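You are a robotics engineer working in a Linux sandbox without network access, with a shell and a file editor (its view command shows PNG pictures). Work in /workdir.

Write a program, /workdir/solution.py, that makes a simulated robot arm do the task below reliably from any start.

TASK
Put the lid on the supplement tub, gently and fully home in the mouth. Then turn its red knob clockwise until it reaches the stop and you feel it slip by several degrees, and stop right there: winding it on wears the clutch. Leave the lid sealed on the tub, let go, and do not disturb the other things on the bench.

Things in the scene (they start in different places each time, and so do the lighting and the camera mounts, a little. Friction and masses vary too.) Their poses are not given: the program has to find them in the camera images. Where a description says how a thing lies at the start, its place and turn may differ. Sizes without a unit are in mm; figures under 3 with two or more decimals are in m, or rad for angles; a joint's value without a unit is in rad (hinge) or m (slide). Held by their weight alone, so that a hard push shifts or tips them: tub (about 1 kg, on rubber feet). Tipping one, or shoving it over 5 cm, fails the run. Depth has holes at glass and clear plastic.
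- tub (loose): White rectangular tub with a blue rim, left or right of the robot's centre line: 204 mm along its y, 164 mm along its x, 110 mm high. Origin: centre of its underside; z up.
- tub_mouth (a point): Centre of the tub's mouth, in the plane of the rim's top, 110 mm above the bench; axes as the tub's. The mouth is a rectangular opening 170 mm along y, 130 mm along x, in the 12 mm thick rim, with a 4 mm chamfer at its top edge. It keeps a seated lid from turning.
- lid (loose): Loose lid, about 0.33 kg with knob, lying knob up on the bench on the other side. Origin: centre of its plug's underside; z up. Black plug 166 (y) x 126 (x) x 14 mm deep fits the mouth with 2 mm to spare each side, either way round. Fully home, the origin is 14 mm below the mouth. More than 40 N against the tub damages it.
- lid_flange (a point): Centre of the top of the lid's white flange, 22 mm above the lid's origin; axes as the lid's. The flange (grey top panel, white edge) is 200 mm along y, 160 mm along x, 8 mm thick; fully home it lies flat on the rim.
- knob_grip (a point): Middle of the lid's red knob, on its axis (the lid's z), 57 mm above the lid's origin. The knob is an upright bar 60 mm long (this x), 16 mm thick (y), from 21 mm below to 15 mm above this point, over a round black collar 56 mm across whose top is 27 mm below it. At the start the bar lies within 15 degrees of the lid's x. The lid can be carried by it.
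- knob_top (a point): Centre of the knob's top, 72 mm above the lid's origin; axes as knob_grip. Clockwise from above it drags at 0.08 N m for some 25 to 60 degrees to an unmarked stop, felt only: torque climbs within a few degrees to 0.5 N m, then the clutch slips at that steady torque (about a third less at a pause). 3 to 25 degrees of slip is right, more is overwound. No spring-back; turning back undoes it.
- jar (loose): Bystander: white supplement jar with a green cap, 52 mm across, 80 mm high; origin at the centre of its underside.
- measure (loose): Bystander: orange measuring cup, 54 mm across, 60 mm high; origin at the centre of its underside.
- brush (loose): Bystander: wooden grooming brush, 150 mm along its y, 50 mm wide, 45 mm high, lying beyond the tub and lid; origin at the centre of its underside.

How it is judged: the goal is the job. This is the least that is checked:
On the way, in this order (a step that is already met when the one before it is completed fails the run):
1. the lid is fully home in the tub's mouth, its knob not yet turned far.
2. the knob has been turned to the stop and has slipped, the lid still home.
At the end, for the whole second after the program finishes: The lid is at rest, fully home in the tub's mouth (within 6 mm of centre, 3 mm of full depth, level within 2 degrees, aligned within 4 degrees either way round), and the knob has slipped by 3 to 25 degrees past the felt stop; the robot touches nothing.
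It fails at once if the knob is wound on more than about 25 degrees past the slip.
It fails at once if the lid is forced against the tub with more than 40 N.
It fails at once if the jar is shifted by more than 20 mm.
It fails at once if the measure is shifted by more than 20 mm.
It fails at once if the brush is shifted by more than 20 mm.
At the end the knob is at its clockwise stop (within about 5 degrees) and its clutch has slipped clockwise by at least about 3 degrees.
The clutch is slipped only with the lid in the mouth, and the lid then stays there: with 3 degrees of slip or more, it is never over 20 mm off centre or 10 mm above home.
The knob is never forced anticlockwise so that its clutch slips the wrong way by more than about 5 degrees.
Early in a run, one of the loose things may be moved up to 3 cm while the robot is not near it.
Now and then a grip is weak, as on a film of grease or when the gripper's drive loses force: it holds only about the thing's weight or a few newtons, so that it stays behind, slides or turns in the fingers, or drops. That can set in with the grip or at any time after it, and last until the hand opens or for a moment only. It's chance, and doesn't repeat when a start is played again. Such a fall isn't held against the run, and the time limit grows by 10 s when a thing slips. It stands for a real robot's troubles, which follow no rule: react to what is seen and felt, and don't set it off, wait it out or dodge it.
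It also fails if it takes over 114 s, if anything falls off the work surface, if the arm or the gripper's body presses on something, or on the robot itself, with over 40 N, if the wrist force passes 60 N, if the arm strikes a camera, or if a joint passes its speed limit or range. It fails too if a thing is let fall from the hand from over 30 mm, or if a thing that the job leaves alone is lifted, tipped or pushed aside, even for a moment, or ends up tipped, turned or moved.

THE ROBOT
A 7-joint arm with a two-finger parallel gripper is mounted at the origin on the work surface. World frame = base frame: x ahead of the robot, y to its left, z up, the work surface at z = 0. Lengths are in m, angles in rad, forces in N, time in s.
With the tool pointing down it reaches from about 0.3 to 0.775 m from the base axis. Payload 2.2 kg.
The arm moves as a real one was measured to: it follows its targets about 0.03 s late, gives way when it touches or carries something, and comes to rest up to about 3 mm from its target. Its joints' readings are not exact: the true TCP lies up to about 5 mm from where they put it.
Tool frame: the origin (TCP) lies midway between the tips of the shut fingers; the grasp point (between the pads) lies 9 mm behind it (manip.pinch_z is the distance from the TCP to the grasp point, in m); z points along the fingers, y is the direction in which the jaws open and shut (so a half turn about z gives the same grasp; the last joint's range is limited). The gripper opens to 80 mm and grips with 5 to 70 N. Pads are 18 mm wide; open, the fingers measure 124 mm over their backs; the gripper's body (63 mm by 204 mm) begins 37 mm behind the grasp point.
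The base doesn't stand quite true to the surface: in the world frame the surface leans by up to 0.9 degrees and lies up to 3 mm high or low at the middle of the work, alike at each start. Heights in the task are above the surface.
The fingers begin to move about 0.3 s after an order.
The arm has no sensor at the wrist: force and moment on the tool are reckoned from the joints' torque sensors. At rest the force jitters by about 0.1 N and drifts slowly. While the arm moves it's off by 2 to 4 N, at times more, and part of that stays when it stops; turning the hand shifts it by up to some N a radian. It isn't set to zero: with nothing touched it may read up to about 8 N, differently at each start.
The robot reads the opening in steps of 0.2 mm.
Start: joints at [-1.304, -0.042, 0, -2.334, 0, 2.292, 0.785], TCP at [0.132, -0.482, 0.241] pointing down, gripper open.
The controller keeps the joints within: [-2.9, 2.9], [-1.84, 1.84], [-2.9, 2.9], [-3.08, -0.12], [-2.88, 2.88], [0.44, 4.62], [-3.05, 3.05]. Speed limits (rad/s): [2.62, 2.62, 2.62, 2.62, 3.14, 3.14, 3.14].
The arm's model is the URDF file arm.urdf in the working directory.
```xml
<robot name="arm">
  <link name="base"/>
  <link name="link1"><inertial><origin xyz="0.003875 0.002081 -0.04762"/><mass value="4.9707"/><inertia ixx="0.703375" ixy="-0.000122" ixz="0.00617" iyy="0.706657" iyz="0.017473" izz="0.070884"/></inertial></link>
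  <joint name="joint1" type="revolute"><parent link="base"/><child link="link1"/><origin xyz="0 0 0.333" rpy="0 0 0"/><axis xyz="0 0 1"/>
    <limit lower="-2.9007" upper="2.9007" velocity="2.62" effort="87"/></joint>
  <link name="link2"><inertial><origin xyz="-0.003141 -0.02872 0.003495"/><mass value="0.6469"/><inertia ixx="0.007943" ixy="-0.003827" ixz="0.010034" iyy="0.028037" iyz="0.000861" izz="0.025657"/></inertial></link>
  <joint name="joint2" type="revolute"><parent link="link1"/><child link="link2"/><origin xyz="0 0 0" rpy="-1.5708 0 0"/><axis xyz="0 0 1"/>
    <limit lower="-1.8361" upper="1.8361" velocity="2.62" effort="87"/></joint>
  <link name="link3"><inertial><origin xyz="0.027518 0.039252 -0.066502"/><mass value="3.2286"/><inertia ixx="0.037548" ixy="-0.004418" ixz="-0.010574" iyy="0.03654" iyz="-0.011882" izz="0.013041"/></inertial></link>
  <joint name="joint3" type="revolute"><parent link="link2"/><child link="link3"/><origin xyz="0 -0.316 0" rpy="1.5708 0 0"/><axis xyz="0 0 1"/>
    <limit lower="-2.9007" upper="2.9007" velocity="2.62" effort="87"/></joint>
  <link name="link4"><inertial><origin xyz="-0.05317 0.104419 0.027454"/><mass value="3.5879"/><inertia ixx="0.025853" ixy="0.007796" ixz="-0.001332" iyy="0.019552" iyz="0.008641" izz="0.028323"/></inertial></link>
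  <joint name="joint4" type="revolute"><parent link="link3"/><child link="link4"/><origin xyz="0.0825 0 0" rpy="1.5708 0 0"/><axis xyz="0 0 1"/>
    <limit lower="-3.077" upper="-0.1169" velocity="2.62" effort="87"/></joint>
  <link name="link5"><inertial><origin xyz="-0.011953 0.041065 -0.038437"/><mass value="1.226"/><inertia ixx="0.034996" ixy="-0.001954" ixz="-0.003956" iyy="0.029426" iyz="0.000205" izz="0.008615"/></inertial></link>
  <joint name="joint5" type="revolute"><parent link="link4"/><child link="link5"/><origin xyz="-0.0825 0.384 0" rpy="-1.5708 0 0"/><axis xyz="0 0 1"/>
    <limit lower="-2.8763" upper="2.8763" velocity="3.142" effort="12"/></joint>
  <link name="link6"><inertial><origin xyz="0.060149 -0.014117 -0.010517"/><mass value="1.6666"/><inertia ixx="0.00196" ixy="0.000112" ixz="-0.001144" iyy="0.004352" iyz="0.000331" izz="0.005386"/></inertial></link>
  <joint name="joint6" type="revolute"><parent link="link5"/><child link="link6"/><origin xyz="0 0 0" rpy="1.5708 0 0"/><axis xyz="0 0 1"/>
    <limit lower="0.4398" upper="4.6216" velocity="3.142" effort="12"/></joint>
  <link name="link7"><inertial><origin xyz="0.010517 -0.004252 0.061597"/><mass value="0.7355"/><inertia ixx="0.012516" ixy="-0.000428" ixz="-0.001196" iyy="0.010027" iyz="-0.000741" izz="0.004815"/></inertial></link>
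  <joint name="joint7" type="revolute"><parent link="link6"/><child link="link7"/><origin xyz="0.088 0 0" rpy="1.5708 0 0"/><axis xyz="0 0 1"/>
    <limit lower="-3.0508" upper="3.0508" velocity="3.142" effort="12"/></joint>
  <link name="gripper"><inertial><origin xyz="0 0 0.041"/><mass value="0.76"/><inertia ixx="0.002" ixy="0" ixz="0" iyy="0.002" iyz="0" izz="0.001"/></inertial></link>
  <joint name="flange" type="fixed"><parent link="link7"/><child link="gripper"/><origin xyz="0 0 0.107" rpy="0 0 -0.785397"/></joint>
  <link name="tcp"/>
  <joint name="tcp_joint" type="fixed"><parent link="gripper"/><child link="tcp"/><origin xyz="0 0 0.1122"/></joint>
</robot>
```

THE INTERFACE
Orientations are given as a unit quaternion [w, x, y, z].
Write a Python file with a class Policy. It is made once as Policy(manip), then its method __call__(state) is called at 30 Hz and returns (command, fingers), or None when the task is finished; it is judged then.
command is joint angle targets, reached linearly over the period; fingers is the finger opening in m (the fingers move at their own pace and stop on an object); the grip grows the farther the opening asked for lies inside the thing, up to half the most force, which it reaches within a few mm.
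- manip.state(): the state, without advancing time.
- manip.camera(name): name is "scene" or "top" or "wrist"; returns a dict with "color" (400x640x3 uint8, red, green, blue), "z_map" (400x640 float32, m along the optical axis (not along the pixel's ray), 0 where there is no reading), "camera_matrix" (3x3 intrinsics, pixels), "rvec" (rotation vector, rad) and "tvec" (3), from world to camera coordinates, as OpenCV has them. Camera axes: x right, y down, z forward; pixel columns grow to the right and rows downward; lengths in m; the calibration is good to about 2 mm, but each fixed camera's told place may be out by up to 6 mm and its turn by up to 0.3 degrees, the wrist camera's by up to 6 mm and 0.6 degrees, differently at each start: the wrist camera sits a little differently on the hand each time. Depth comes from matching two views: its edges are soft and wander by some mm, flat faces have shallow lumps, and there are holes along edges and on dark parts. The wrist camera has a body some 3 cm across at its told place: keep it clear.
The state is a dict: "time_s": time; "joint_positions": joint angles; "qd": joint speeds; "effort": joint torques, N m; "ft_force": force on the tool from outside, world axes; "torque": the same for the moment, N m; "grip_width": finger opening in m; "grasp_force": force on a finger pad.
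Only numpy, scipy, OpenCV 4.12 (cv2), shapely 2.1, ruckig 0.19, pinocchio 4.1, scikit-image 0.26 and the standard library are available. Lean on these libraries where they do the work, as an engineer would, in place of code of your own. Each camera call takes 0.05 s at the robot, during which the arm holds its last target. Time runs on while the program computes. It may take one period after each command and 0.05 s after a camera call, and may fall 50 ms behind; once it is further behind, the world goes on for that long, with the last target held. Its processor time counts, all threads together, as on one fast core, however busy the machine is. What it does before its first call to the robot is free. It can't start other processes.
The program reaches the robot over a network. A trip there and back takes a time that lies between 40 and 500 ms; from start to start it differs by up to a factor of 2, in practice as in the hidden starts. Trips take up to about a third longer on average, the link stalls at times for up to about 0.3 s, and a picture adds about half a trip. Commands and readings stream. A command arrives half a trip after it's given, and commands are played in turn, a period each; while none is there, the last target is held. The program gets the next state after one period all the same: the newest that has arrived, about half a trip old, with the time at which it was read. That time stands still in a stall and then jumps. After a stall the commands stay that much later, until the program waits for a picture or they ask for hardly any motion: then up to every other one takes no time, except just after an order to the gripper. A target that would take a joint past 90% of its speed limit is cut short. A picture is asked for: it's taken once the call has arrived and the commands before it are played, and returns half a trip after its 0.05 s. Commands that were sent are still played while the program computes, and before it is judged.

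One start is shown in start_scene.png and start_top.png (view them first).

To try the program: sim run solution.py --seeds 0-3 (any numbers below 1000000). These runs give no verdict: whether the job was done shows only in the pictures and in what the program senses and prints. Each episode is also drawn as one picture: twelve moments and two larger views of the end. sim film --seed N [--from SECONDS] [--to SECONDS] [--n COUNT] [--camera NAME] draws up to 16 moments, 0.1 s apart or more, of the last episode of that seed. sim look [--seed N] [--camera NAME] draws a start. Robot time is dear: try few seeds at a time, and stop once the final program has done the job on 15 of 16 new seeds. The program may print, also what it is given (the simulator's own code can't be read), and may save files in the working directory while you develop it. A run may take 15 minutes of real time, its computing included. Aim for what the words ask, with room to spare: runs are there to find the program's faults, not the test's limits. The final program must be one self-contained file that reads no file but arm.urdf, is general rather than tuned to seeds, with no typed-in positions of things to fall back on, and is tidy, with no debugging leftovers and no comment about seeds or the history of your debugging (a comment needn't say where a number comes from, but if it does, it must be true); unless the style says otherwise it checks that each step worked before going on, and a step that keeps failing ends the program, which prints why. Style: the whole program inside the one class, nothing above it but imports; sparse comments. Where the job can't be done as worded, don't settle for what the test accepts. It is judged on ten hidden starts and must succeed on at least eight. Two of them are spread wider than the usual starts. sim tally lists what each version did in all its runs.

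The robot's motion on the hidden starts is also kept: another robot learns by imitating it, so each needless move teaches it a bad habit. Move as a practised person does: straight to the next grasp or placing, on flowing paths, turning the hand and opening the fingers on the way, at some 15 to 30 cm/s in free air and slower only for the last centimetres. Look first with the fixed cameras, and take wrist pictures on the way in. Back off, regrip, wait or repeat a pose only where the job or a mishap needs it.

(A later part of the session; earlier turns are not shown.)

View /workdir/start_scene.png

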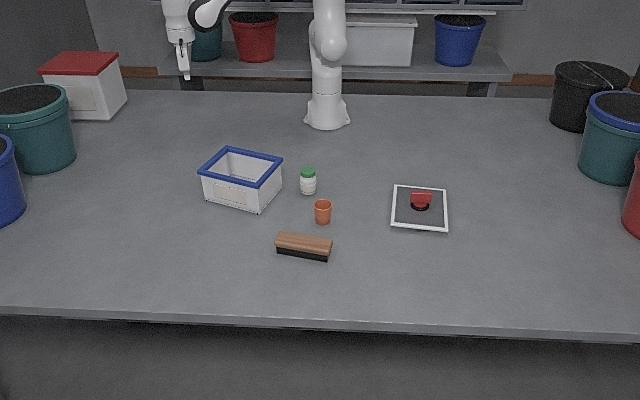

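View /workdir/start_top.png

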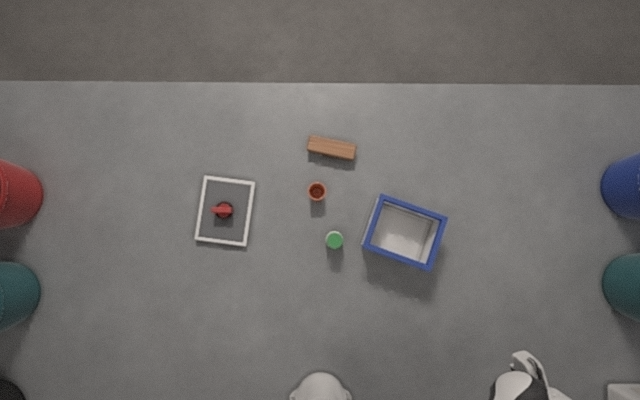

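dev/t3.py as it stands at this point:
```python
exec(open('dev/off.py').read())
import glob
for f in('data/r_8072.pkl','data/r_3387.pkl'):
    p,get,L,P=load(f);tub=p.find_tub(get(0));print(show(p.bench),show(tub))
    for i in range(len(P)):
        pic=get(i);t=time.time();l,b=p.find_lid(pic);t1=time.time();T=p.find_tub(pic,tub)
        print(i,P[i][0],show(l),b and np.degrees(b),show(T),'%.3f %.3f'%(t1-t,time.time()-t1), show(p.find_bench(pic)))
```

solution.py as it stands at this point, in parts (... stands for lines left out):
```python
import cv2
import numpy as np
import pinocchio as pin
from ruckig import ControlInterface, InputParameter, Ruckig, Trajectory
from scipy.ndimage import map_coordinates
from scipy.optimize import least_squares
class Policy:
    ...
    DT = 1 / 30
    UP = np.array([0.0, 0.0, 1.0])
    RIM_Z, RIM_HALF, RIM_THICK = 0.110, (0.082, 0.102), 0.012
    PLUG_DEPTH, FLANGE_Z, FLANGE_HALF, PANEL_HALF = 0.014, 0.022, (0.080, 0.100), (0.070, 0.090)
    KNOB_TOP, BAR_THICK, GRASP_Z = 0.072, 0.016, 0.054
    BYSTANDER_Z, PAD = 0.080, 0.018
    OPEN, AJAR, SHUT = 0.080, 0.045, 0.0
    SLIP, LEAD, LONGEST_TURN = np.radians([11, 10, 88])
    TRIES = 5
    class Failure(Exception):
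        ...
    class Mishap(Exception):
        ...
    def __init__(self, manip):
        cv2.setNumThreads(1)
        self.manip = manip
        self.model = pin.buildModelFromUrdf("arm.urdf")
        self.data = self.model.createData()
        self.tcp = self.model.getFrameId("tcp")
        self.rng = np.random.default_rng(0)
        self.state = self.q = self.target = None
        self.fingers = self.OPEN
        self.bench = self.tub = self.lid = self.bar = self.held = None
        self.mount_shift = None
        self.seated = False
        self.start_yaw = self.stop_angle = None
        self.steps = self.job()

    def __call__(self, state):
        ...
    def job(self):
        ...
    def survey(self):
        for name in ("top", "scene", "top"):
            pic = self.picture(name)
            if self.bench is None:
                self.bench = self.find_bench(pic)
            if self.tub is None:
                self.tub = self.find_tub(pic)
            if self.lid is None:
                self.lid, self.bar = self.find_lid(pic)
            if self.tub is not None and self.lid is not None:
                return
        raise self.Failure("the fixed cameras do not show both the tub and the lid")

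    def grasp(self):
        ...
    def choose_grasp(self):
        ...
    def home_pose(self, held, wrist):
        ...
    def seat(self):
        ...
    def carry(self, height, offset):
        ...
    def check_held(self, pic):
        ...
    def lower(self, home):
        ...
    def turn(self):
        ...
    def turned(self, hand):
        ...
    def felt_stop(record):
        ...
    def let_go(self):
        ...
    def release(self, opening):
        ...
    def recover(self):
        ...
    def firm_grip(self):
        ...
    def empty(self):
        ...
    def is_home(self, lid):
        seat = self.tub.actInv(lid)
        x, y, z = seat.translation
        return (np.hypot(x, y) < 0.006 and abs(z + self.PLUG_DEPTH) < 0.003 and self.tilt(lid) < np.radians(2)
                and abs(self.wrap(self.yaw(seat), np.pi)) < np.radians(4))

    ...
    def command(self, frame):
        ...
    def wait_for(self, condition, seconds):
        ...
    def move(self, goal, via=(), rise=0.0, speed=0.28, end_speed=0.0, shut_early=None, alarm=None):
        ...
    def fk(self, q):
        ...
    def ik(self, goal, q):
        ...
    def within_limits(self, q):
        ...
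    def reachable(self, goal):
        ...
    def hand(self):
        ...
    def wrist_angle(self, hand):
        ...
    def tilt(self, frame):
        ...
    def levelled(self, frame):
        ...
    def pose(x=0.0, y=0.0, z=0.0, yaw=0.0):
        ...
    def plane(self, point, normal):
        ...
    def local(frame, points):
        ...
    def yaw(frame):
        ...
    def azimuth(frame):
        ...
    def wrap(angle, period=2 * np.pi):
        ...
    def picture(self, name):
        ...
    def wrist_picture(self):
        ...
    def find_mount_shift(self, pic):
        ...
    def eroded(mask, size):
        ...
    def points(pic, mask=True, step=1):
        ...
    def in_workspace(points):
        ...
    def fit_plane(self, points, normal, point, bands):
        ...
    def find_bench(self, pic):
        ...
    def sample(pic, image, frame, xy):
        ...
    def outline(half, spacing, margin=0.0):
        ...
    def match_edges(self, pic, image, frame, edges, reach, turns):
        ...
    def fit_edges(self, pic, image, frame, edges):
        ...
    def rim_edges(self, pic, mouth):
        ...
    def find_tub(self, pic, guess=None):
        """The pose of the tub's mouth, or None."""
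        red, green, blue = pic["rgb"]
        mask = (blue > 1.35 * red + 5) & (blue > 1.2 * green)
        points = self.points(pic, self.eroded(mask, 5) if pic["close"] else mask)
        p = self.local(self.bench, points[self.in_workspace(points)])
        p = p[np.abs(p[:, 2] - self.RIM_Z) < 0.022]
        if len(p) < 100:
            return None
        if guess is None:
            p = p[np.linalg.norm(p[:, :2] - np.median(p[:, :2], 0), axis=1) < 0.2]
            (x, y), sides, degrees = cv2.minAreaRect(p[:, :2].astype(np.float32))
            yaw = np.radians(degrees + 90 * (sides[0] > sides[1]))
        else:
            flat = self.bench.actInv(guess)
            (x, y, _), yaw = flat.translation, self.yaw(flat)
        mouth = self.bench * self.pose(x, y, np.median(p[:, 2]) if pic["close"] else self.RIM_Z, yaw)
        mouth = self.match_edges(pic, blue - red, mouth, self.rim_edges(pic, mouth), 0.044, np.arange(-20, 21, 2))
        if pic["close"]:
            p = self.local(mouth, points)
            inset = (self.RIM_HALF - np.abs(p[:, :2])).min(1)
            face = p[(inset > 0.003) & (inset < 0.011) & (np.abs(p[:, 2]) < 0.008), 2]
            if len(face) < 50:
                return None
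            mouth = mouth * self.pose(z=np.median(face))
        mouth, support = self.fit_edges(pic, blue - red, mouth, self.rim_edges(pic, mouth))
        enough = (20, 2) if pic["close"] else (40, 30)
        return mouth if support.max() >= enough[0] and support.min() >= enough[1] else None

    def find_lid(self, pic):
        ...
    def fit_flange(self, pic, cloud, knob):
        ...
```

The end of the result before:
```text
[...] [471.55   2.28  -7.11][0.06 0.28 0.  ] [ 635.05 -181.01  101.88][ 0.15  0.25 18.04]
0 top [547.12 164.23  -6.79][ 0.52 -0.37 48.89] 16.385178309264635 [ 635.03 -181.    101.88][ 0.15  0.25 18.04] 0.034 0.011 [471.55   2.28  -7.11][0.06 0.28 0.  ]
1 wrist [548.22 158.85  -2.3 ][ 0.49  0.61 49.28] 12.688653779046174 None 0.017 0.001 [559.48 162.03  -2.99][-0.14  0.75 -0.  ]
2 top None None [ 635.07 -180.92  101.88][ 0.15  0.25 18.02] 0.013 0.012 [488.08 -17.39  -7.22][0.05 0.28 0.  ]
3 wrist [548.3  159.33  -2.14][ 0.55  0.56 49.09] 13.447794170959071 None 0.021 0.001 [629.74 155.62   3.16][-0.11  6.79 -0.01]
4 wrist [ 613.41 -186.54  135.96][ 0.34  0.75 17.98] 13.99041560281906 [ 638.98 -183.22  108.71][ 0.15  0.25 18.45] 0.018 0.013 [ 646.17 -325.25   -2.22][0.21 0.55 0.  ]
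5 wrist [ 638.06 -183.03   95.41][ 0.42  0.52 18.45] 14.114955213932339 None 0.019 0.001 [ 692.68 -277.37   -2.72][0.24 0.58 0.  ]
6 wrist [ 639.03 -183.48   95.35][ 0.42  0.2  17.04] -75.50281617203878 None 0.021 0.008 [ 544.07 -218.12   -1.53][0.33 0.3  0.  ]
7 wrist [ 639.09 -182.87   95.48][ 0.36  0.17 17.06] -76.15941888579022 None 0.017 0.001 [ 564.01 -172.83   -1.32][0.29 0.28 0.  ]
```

```bash
cd /workdir; python - <<'E'
s=open('solution.py').read()
a=s.index("        mask = (blue > 1.35");b=s.index("        mouth = self.match_edges")
t=s[a:b].replace("self.bench","bench")
t=t.replace("        p = self.local(bench,","""        # Levelled by the bench in the same picture, the camera's own tilt error drops out.
        bench = self.find_bench(pic)
        bench = bench if self.tilt(bench) < np.radians(1.3) else self.bench
        p = self.local(bench,""")
s=s[:a]+t+s[b:]
s=s.replace("""abs(z + self.PLUG_DEPTH) < 0.003 and self.tilt(lid) < np.radians(2)
                and abs(""","""abs(z + self.PLUG_DEPTH) < 0.003
                and seat.rotation[2, 2] > np.cos(np.radians(2)) and abs(""")
open('solution.py','w').write(s)
E
cat > dev/run.sh <<'E'
cat solution.py dev/log.py > dev/try.py; sim run dev/try.py --seeds $1 | grep -v drawn
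E
sh dev/run.sh 0-3
```

```text
seed 0: ran (16.28 s, 0.07 s of it while the program computed)
  peaks (forces smoothed over 0.04 s; joint_speed as a share of its limit): {'wrist_N': 5.91, 'joint_speed': 0.41}
  printed:
      tub [593.3 227.8 110.3][  0.2  -0.2 160.5] -> [584.3 229.9 107.6][  0.7  -0.6 161.1]
      home? True [ -0.1   0.8 -13.8][ 0.1  0.  -0.1] held [-0.1 -1.  44.4][-179.4    0.2  -12.6]
      home? True [  0.3   0.4 -13.8][-0.1 -0.3 -1.2] held [-0.1 -1.  44.4][-179.4    0.2  -12.6]
    Done: lid home, stop felt after 32 degrees, turned 11 past it.
      /workdir/data/r_8072.pkl
seed 1: ran (20.07 s, 0.07 s of it while the program computed)
  peaks (forces smoothed over 0.04 s; joint_speed as a share of its limit): {'wrist_N': 6.79, 'joint_speed': 0.27}
  printed:
      tub [ 635.  -180.9  101.9][ 0.1  0.3 18. ] -> [ 639.1 -183.4  108.8][ 0.4  0.4 18.5]
      home? True [ -0.9   0.2 -13.4][ 0.   0.1 -0. ] held [ 0.5 -0.5 44.2][-179.8   -0.4   13.3]
      home? True [  0.1  -0.3 -13.4][ 0.  -0.2 -1.5] held [ 0.5 -0.5 44.2][-179.8   -0.4   13.3]
    Done: lid home, stop felt after 58 degrees, turned 11 past it.
      /workdir/data/r_3387.pkl
seed 2: ran (19.88 s, 0.07 s of it while the program computed)
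  peaks (forces smoothed over 0.04 s; joint_speed as a share of its limit): {'wrist_N': 6.33, 'joint_speed': 0.51}
  printed:
      tub [537.4 210.7 110.2][  0.2   0.  163.6] -> [528.9 214.  108.2][  0.   -0.6 163.7]
      home? True [ -0.2   1.1 -14. ][ 0.   0.1 -0.1] held [ 0.4 -0.1 44.5][179.9  -0.4  -4.4]
      home? True [ -1.    0.4 -13.8][ 0.1  0.3 -0.8] held [ 0.4 -0.1 44.5][179.9  -0.4  -4.4]
    Done: lid home, stop felt after 40 degrees, turned 11 past it.
      /workdir/data/r_0388.pkl
seed 3: ran (20.22 s, 0.12 s of it while the program computed)
  peaks (forces smoothed over 0.04 s; joint_speed as a share of its limit): {'wrist_N': 8.71, 'joint_speed': 0.48}
  printed:
      tub [ 413.6 -111.6  112.9][-0.4  0.3  3.3] -> [ 412.8 -105.   109. ][0.1 0.7 3.6]
      home? True [ -0.7  -0.3 -13.3][0.1 0.  0. ] held [ 0.5 -0.4 44.1][-179.7   -0.5   10.8]
      home? True [  0.3  -0.7 -13.4][-0.  -0.3 -1.4] held [ 0.5 -0.4 44.1][-179.7   -0.5   10.8]
    Done: lid home, stop felt after 56 degrees, turned 11 past it.
      /workdir/data/r_7356.pkl
4 run
```

```bash
cd /workdir; ls -t pics | head -5; python dev/plot.py data/r_7356.pkl
cat > dev/turns.py <<'E'
exec(open('dev/off.py').read())
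p=Policy(None);rows=[]
for f in sys.argv[1:]:
    L,P,Mk=pickle.load(open(f,'rb'))
    for j,(n,i) in enumerate(Mk):
        if n!='turn':continue
        e=Mk[j+1][1] if j+1<len(Mk) else len(L)
        S=[l[0] for l in L[i:e+12]];a=np.degrees([s['joint_positions'][6]-S[0]['joint_positions'][6] for s in S])
        im=np.full((200,600,3),255,'u1')
        for v in(-.25,0,.25,.5):cv2.line(im,(0,int(130-v*200)),(600,int(130-v*200)),(210,210,210))
        for v in range(0,90,10):cv2.line(im,(10+v*7,0),(10+v*7,200),(210,210,210))
        for y,c in((np.array([s['torque'][2] for s in S]),(0,0,255)),(np.array([s['grasp_force'] for s in S])*2,(255,0,0)),(np.array([s['ft_force'][2] for s in S])/40,(0,160,0))):
            cv2.polylines(im,[np.c_[10+a*7,np.clip(130-(y-y[0])*200,0,199)].astype(np.int32)],False,c)
        cv2.putText(im,f[-8:-4]+' w%.1f-%.1f'%(1000*S[0]['grip_width'],1000*max(s['grip_width'] for s in S[:-12])),(5,12),0,.45,0);rows.append(im)
while len(rows)%3:rows.append(rows[0]*0)
cv2.imwrite('pics/turns.png',np.vstack([np.hstack(rows[i:i+3]) for i in range(0,len(rows),3)]))
E
python dev/turns.py data/r_*.pkl; cp pics/$(ls -t pics | grep film | head -1) pics/f.png
```

View /workdir/pics/plot.png

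View /workdir/pics/turns.png

View /workdir/pics/f.png

```text
film_10_3.png
film_10_2.png
film_10_1.png
film_10_0.png
a.png
```

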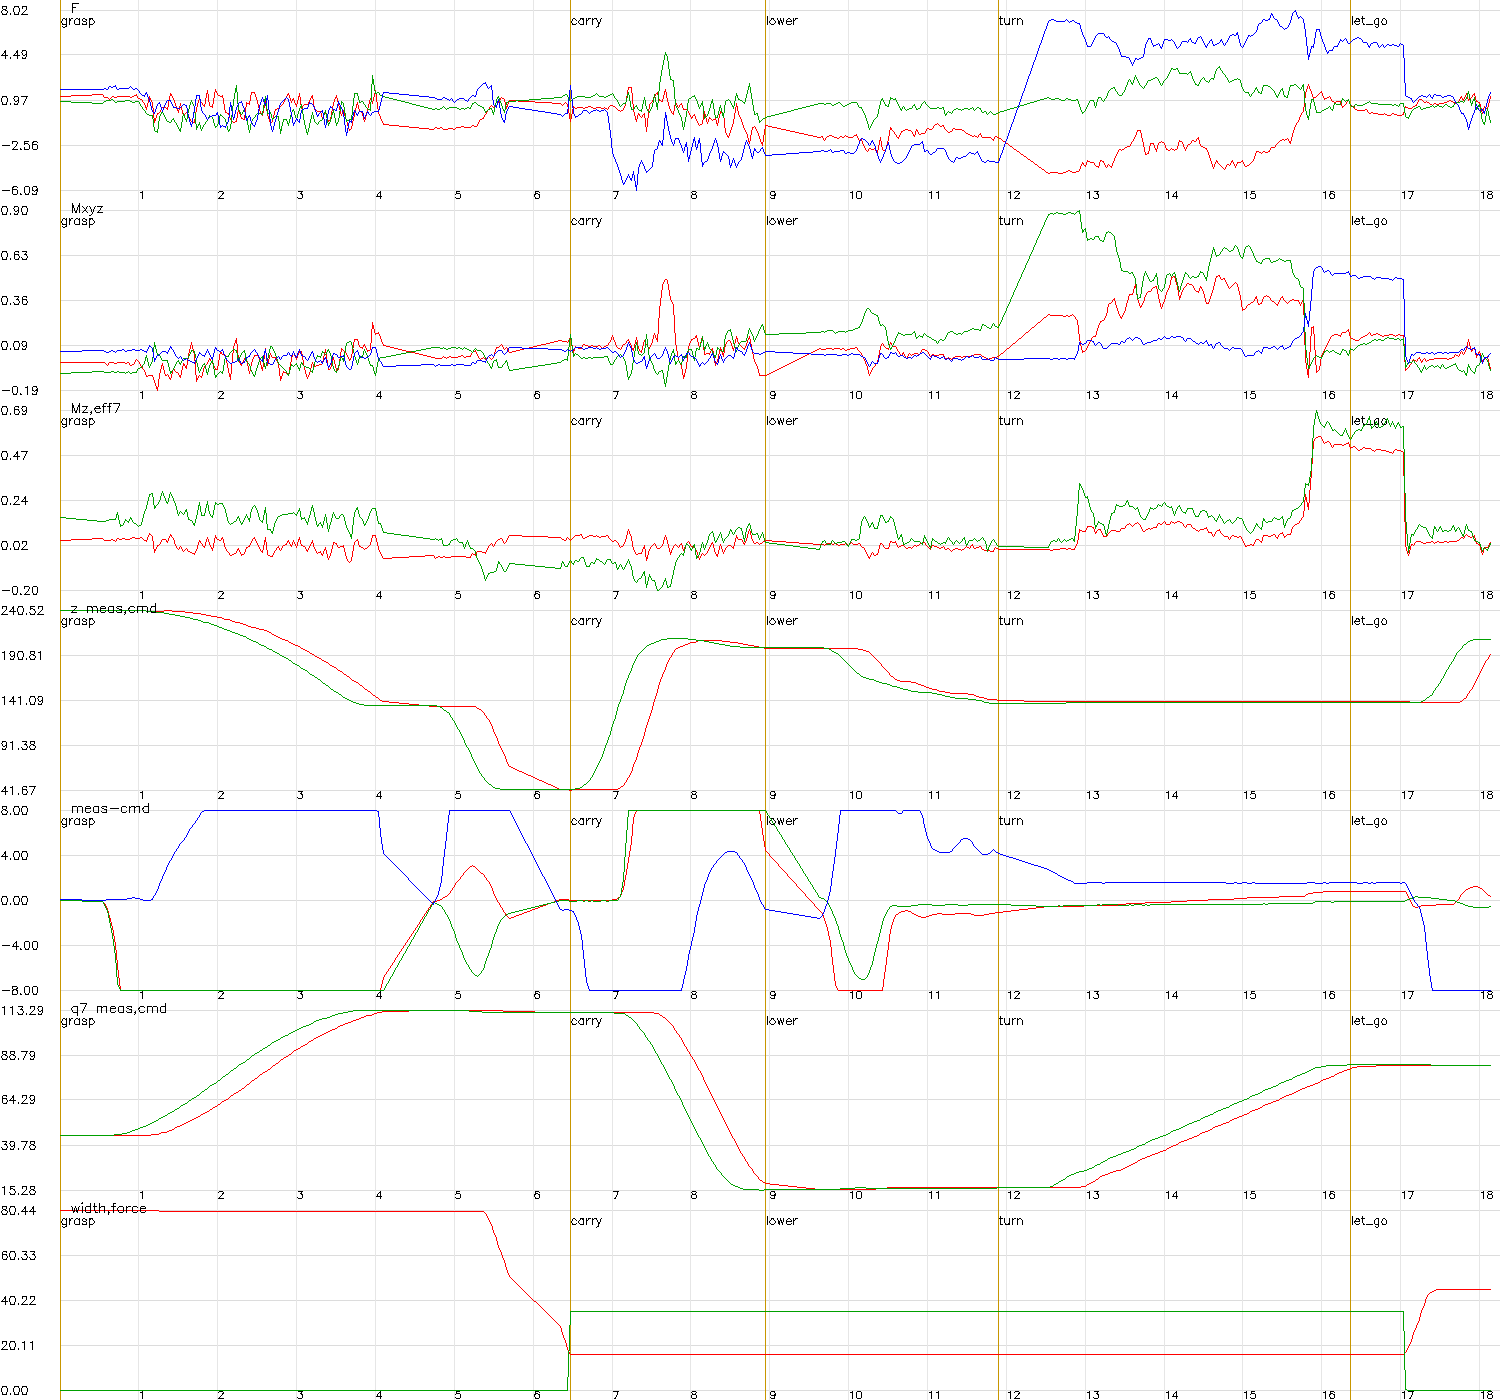

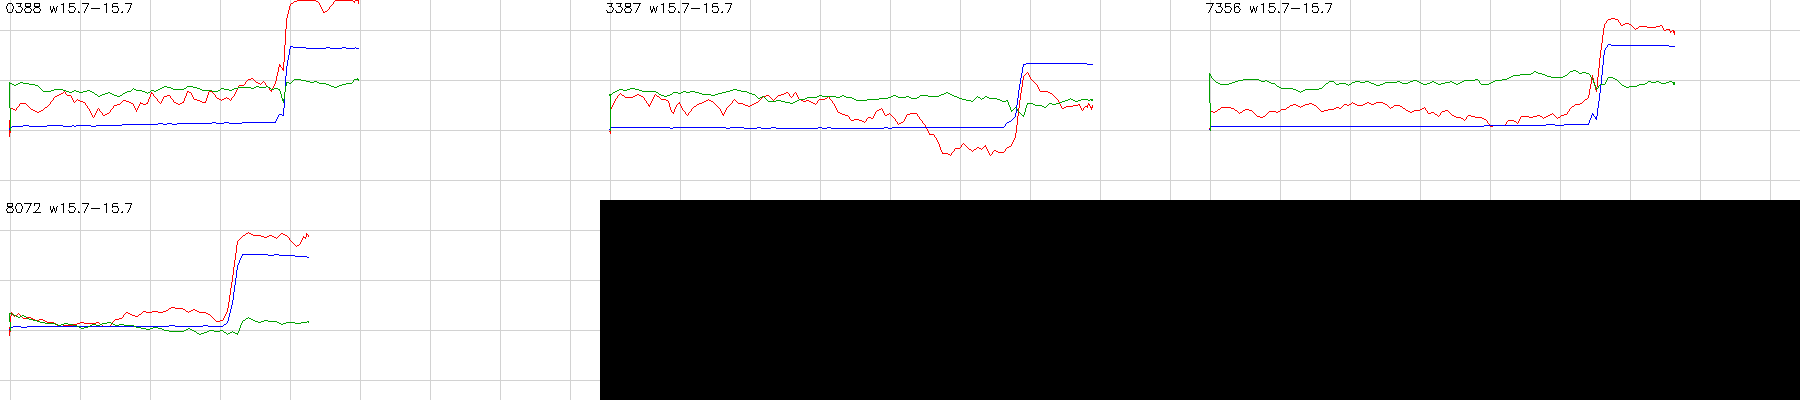

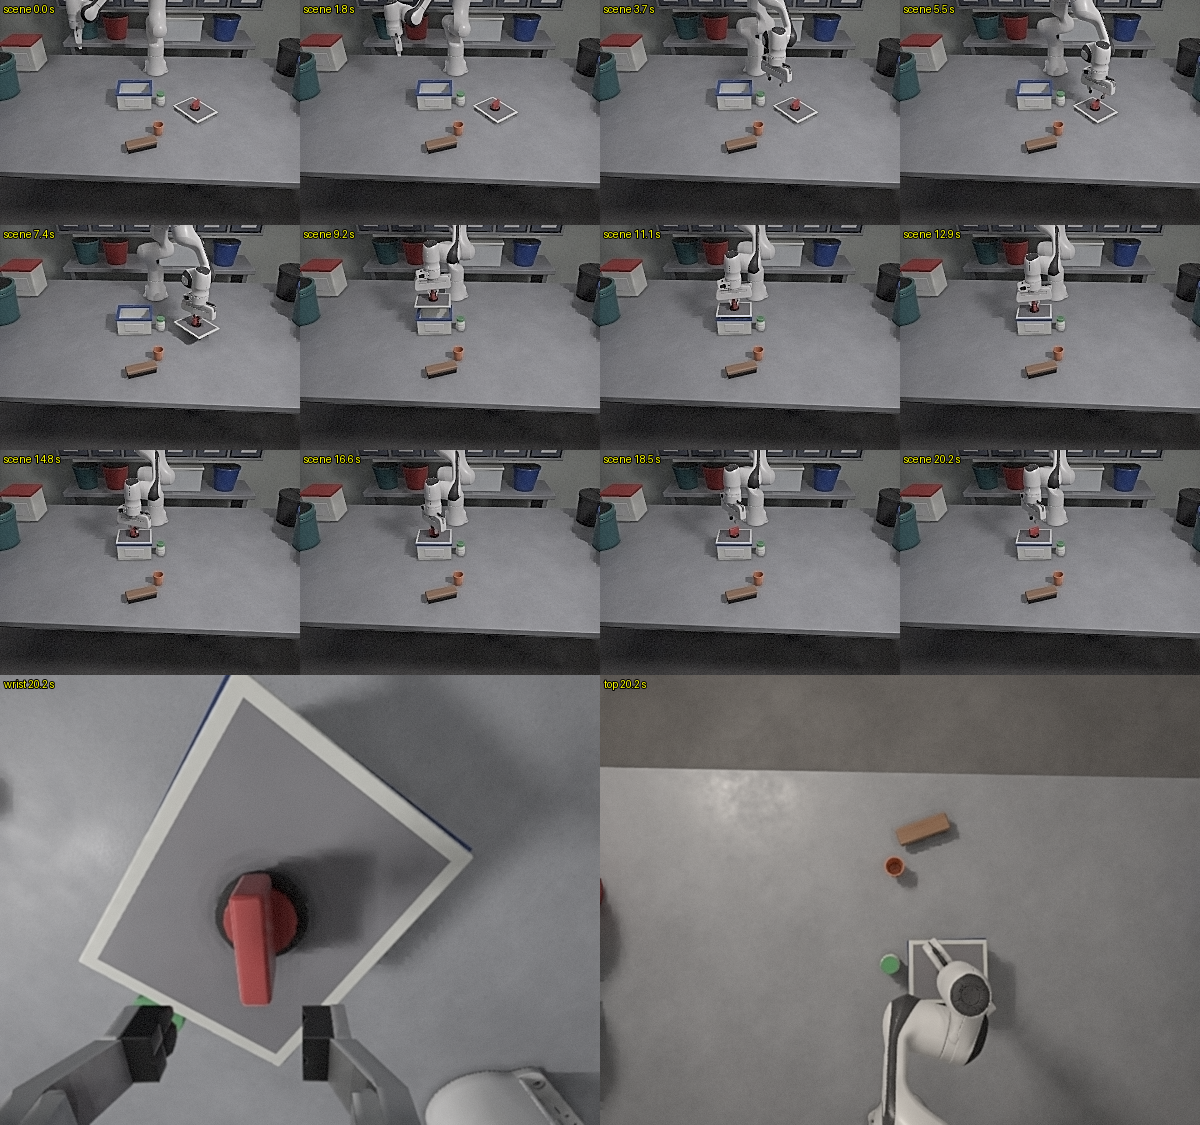

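```bash
cd /workdir; cat > dev/acc.py <<'E'
exec(open('dev/off.py').read())
p=Policy(None)
L,P,Mk=pickle.load(open(sys.argv[1],'rb'));d=dict(Mk)
X=np.array([p.fk(l[1]).translation for l in L]);V=np.diff(X,axis=0)*30;A=np.diff(V,axis=0)*30
for i in range(d['carry'],d['lower'],2):print(L[i][0]['time_s'],X[i]*1000,'v %.2f a %.2f'%(np.linalg.norm(V[i]),np.linalg.norm(A[i:i+2],axis=1).max()),L[i][0]['ft_force'],L[i][0]['qd'])
E
python dev/acc.py data/r_7356.pkl
```

```text
6.475 [487.7  246.22  42.59] v 0.00 a 0.30 [-0.69  0.84  2.14] [-0.   -0.   -0.   -0.01  0.01  0.03 -0.01]
6.5417 [487.7  246.22  43.07] v 0.02 a 0.50 [ 0.32  1.17 -0.41] [ 0.  0.  0. -0. -0.  0.  0.]
6.6083 [487.7  246.22  44.88] v 0.05 a 0.68 [ 0.36  1.23 -0.07] [-0. -0. -0. -0.  0. -0. -0.]
6.675 [487.7  246.22  48.92] v 0.09 a 0.70 [0.37 1.13 0.13] [-0.  0. -0.  0.  0.  0. -0.]
6.7417 [487.7  246.22  55.92] v 0.14 a 0.70 [0.4  1.22 0.03] [ 0.  0.  0.  0. -0.  0.  0.]
6.8083 [487.7  246.22  66.03] v 0.19 a 0.68 [0.41 1.45 0.25] [ 0.  0. -0.  0.  0. -0.  0.]
6.875 [487.7  246.22  79.24] v 0.23 a 0.50 [0.32 1.26 0.16] [-0. -0.  0. -0. -0.  0. -0.]
6.9417 [487.7  246.22  95.09] v 0.26 a 0.30 [0.25 1.23 0.01] [-0. -0.  0. -0. -0. -0. -0.]
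7.0083 [487.7  246.22 112.72] v 0.28 a 0.29 [ 0.53  1.45 -3.11] [-0.   -0.    0.    0.   -0.   -0.01 -0.  ]
7.075 [487.7  246.22 131.24] v 0.28 a 1.20 [ 0.18  0.91 -4.16] [ 0.   -0.07 -0.   -0.   -0.   -0.07  0.  ]
7.1417 [487.24 244.57 149.78] v 0.28 a 1.47 [ 0.23  0.73 -5.64] [-0.   -0.21  0.   -0.03 -0.   -0.17  0.  ]
7.2083 [485.42 238.01 167.07] v 0.28 a 1.41 [ 1.92  1.52 -4.85] [ 0.   -0.39 -0.   -0.05 -0.   -0.31 -0.  ]
7.275 [482.14 226.24 181.06] v 0.28 a 1.01 [ 0.26  0.2  -4.65] [-0.   -0.52 -0.   -0.07 -0.   -0.44 -0.  ]
7.3417 [477.91 211.05 190.97] v 0.28 a 0.64 [-0.12  0.22 -4.41] [ 0.   -0.6  -0.   -0.06  0.   -0.53 -0.  ]
7.4083 [473.24 194.28 197.65] v 0.28 a 0.41 [-0.11  1.15 -4.31] [ 0.   -0.63 -0.   -0.04 -0.   -0.59 -0.  ]
7.475 [468.38 176.83 202.14] v 0.28 a 0.28 [ 0.61 -0.04 -4.47] [ 0.   -0.62 -0.    0.    0.   -0.62 -0.  ]
7.5417 [463.44 159.08 205.13] v 0.28 a 0.20 [ 1.23  1.39 -3.  ] [ 0.   -0.61 -0.    0.   -0.   -0.62 -0.11]
7.6083 [458.46 141.2  207.09] v 0.28 a 0.14 [ 0.91  2.17 -2.19] [-0.04 -0.63 -0.03 -0.06 -0.   -0.59 -0.35]
7.675 [453.47 123.26 208.3 ] v 0.28 a 0.11 [ 1.75  4.71 -0.02] [-0.21 -0.68 -0.02 -0.26 -0.   -0.46 -0.63]
7.7417 [448.46 105.29 208.95] v 0.28 a 0.08 [ 0.11  2.55 -1.96] [-0.39 -0.71 -0.02 -0.48 -0.   -0.26 -0.91]
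7.8083 [443.46  87.3  209.17] v 0.28 a 0.07 [ 0.79  0.59 -2.07] [-0.48 -0.65 -0.02 -0.59 -0.   -0.06 -1.11]
7.875 [438.45  69.32 209.05] v 0.28 a 0.05 [ 0.72 -0.42 -2.64] [-0.47 -0.55 -0.01 -0.58 -0.   -0.   -1.2 ]
7.9417 [433.45  51.34 208.68] v 0.28 a 0.04 [ 0.24 -0.2  -2.36] [-0.43 -0.48 -0.   -0.52 -0.    0.02 -1.24]
8.0083 [428.44  33.37 208.09] v 0.28 a 0.03 [-0.52  1.14 -2.87] [-0.43 -0.45 -0.   -0.48 -0.    0.05 -1.3 ]
8.075 [423.44  15.4  207.34] v 0.28 a 0.03 [-0.62  0.98 -2.93] [-0.48 -0.43 -0.   -0.46 -0.    0.03 -1.39]
8.1417 [418.44  -2.56 206.44] v 0.28 a 0.02 [-0.9   0.82 -4.27] [-0.54 -0.41 -0.   -0.45 -0.01  0.04 -1.47]
8.2083 [413.44 -20.52 205.44] v 0.28 a 0.12 [-0.9  -0.21 -3.81] [-0.57 -0.38 -0.   -0.43 -0.01  0.06 -1.51]
8.275 [408.45 -38.44 204.35] v 0.27 a 0.32 [-0.62  1.03 -2.79] [-0.57 -0.34 -0.   -0.4  -0.01  0.07 -1.52]
8.3417 [403.61 -55.83 203.22] v 0.26 a 0.52 [-1.04 -0.43 -2.51] [-0.57 -0.3  -0.   -0.37 -0.01  0.07 -1.5 ]
8.4083 [399.15 -71.84 202.12] v 0.23 a 0.69 [-0.05 -0.44 -3.08] [-0.59 -0.27 -0.   -0.33 -0.01  0.06 -1.49]
8.475 [395.31 -85.63 201.15] v 0.18 a 0.70 [-2.    1.04 -3.5 ] [-0.62 -0.24 -0.   -0.3  -0.01  0.06 -1.47]
8.5417 [392.28 -96.53 200.37] v 0.14 a 0.70 [-0.79  0.28 -3.63] [-0.64 -0.21 -0.   -0.26 -0.01  0.06 -1.43]
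8.6083 [ 390.08 -104.43  199.79] v 0.09 a 0.67 [-0.08  1.   -3.96] [-0.66 -0.17 -0.   -0.23 -0.    0.06 -1.36]
8.675 [ 388.7  -109.38  199.43] v 0.05 a 0.48 [-1.32  0.73 -2.67] [-0.66 -0.13 -0.   -0.19 -0.    0.07 -1.27]
8.7417 [ 388.01 -111.87  199.24] v 0.02 a 0.28 [-2.46  2.23 -2.76] [-0.66 -0.09 -0.   -0.15 -0.    0.07 -1.14]
8.8083 [ 387.76 -112.73  199.18] v 0.00 a 0.08 [-1.12 -0.19 -2.81] [-0.63 -0.05 -0.   -0.11 -0.    0.07 -0.97]
8.875 [ 387.74 -112.84  199.17] v 0.00 a 0.10 [-2.   -0.81 -3.08] [-0.55 -0.01 -0.   -0.07 -0.    0.06 -0.75]
```

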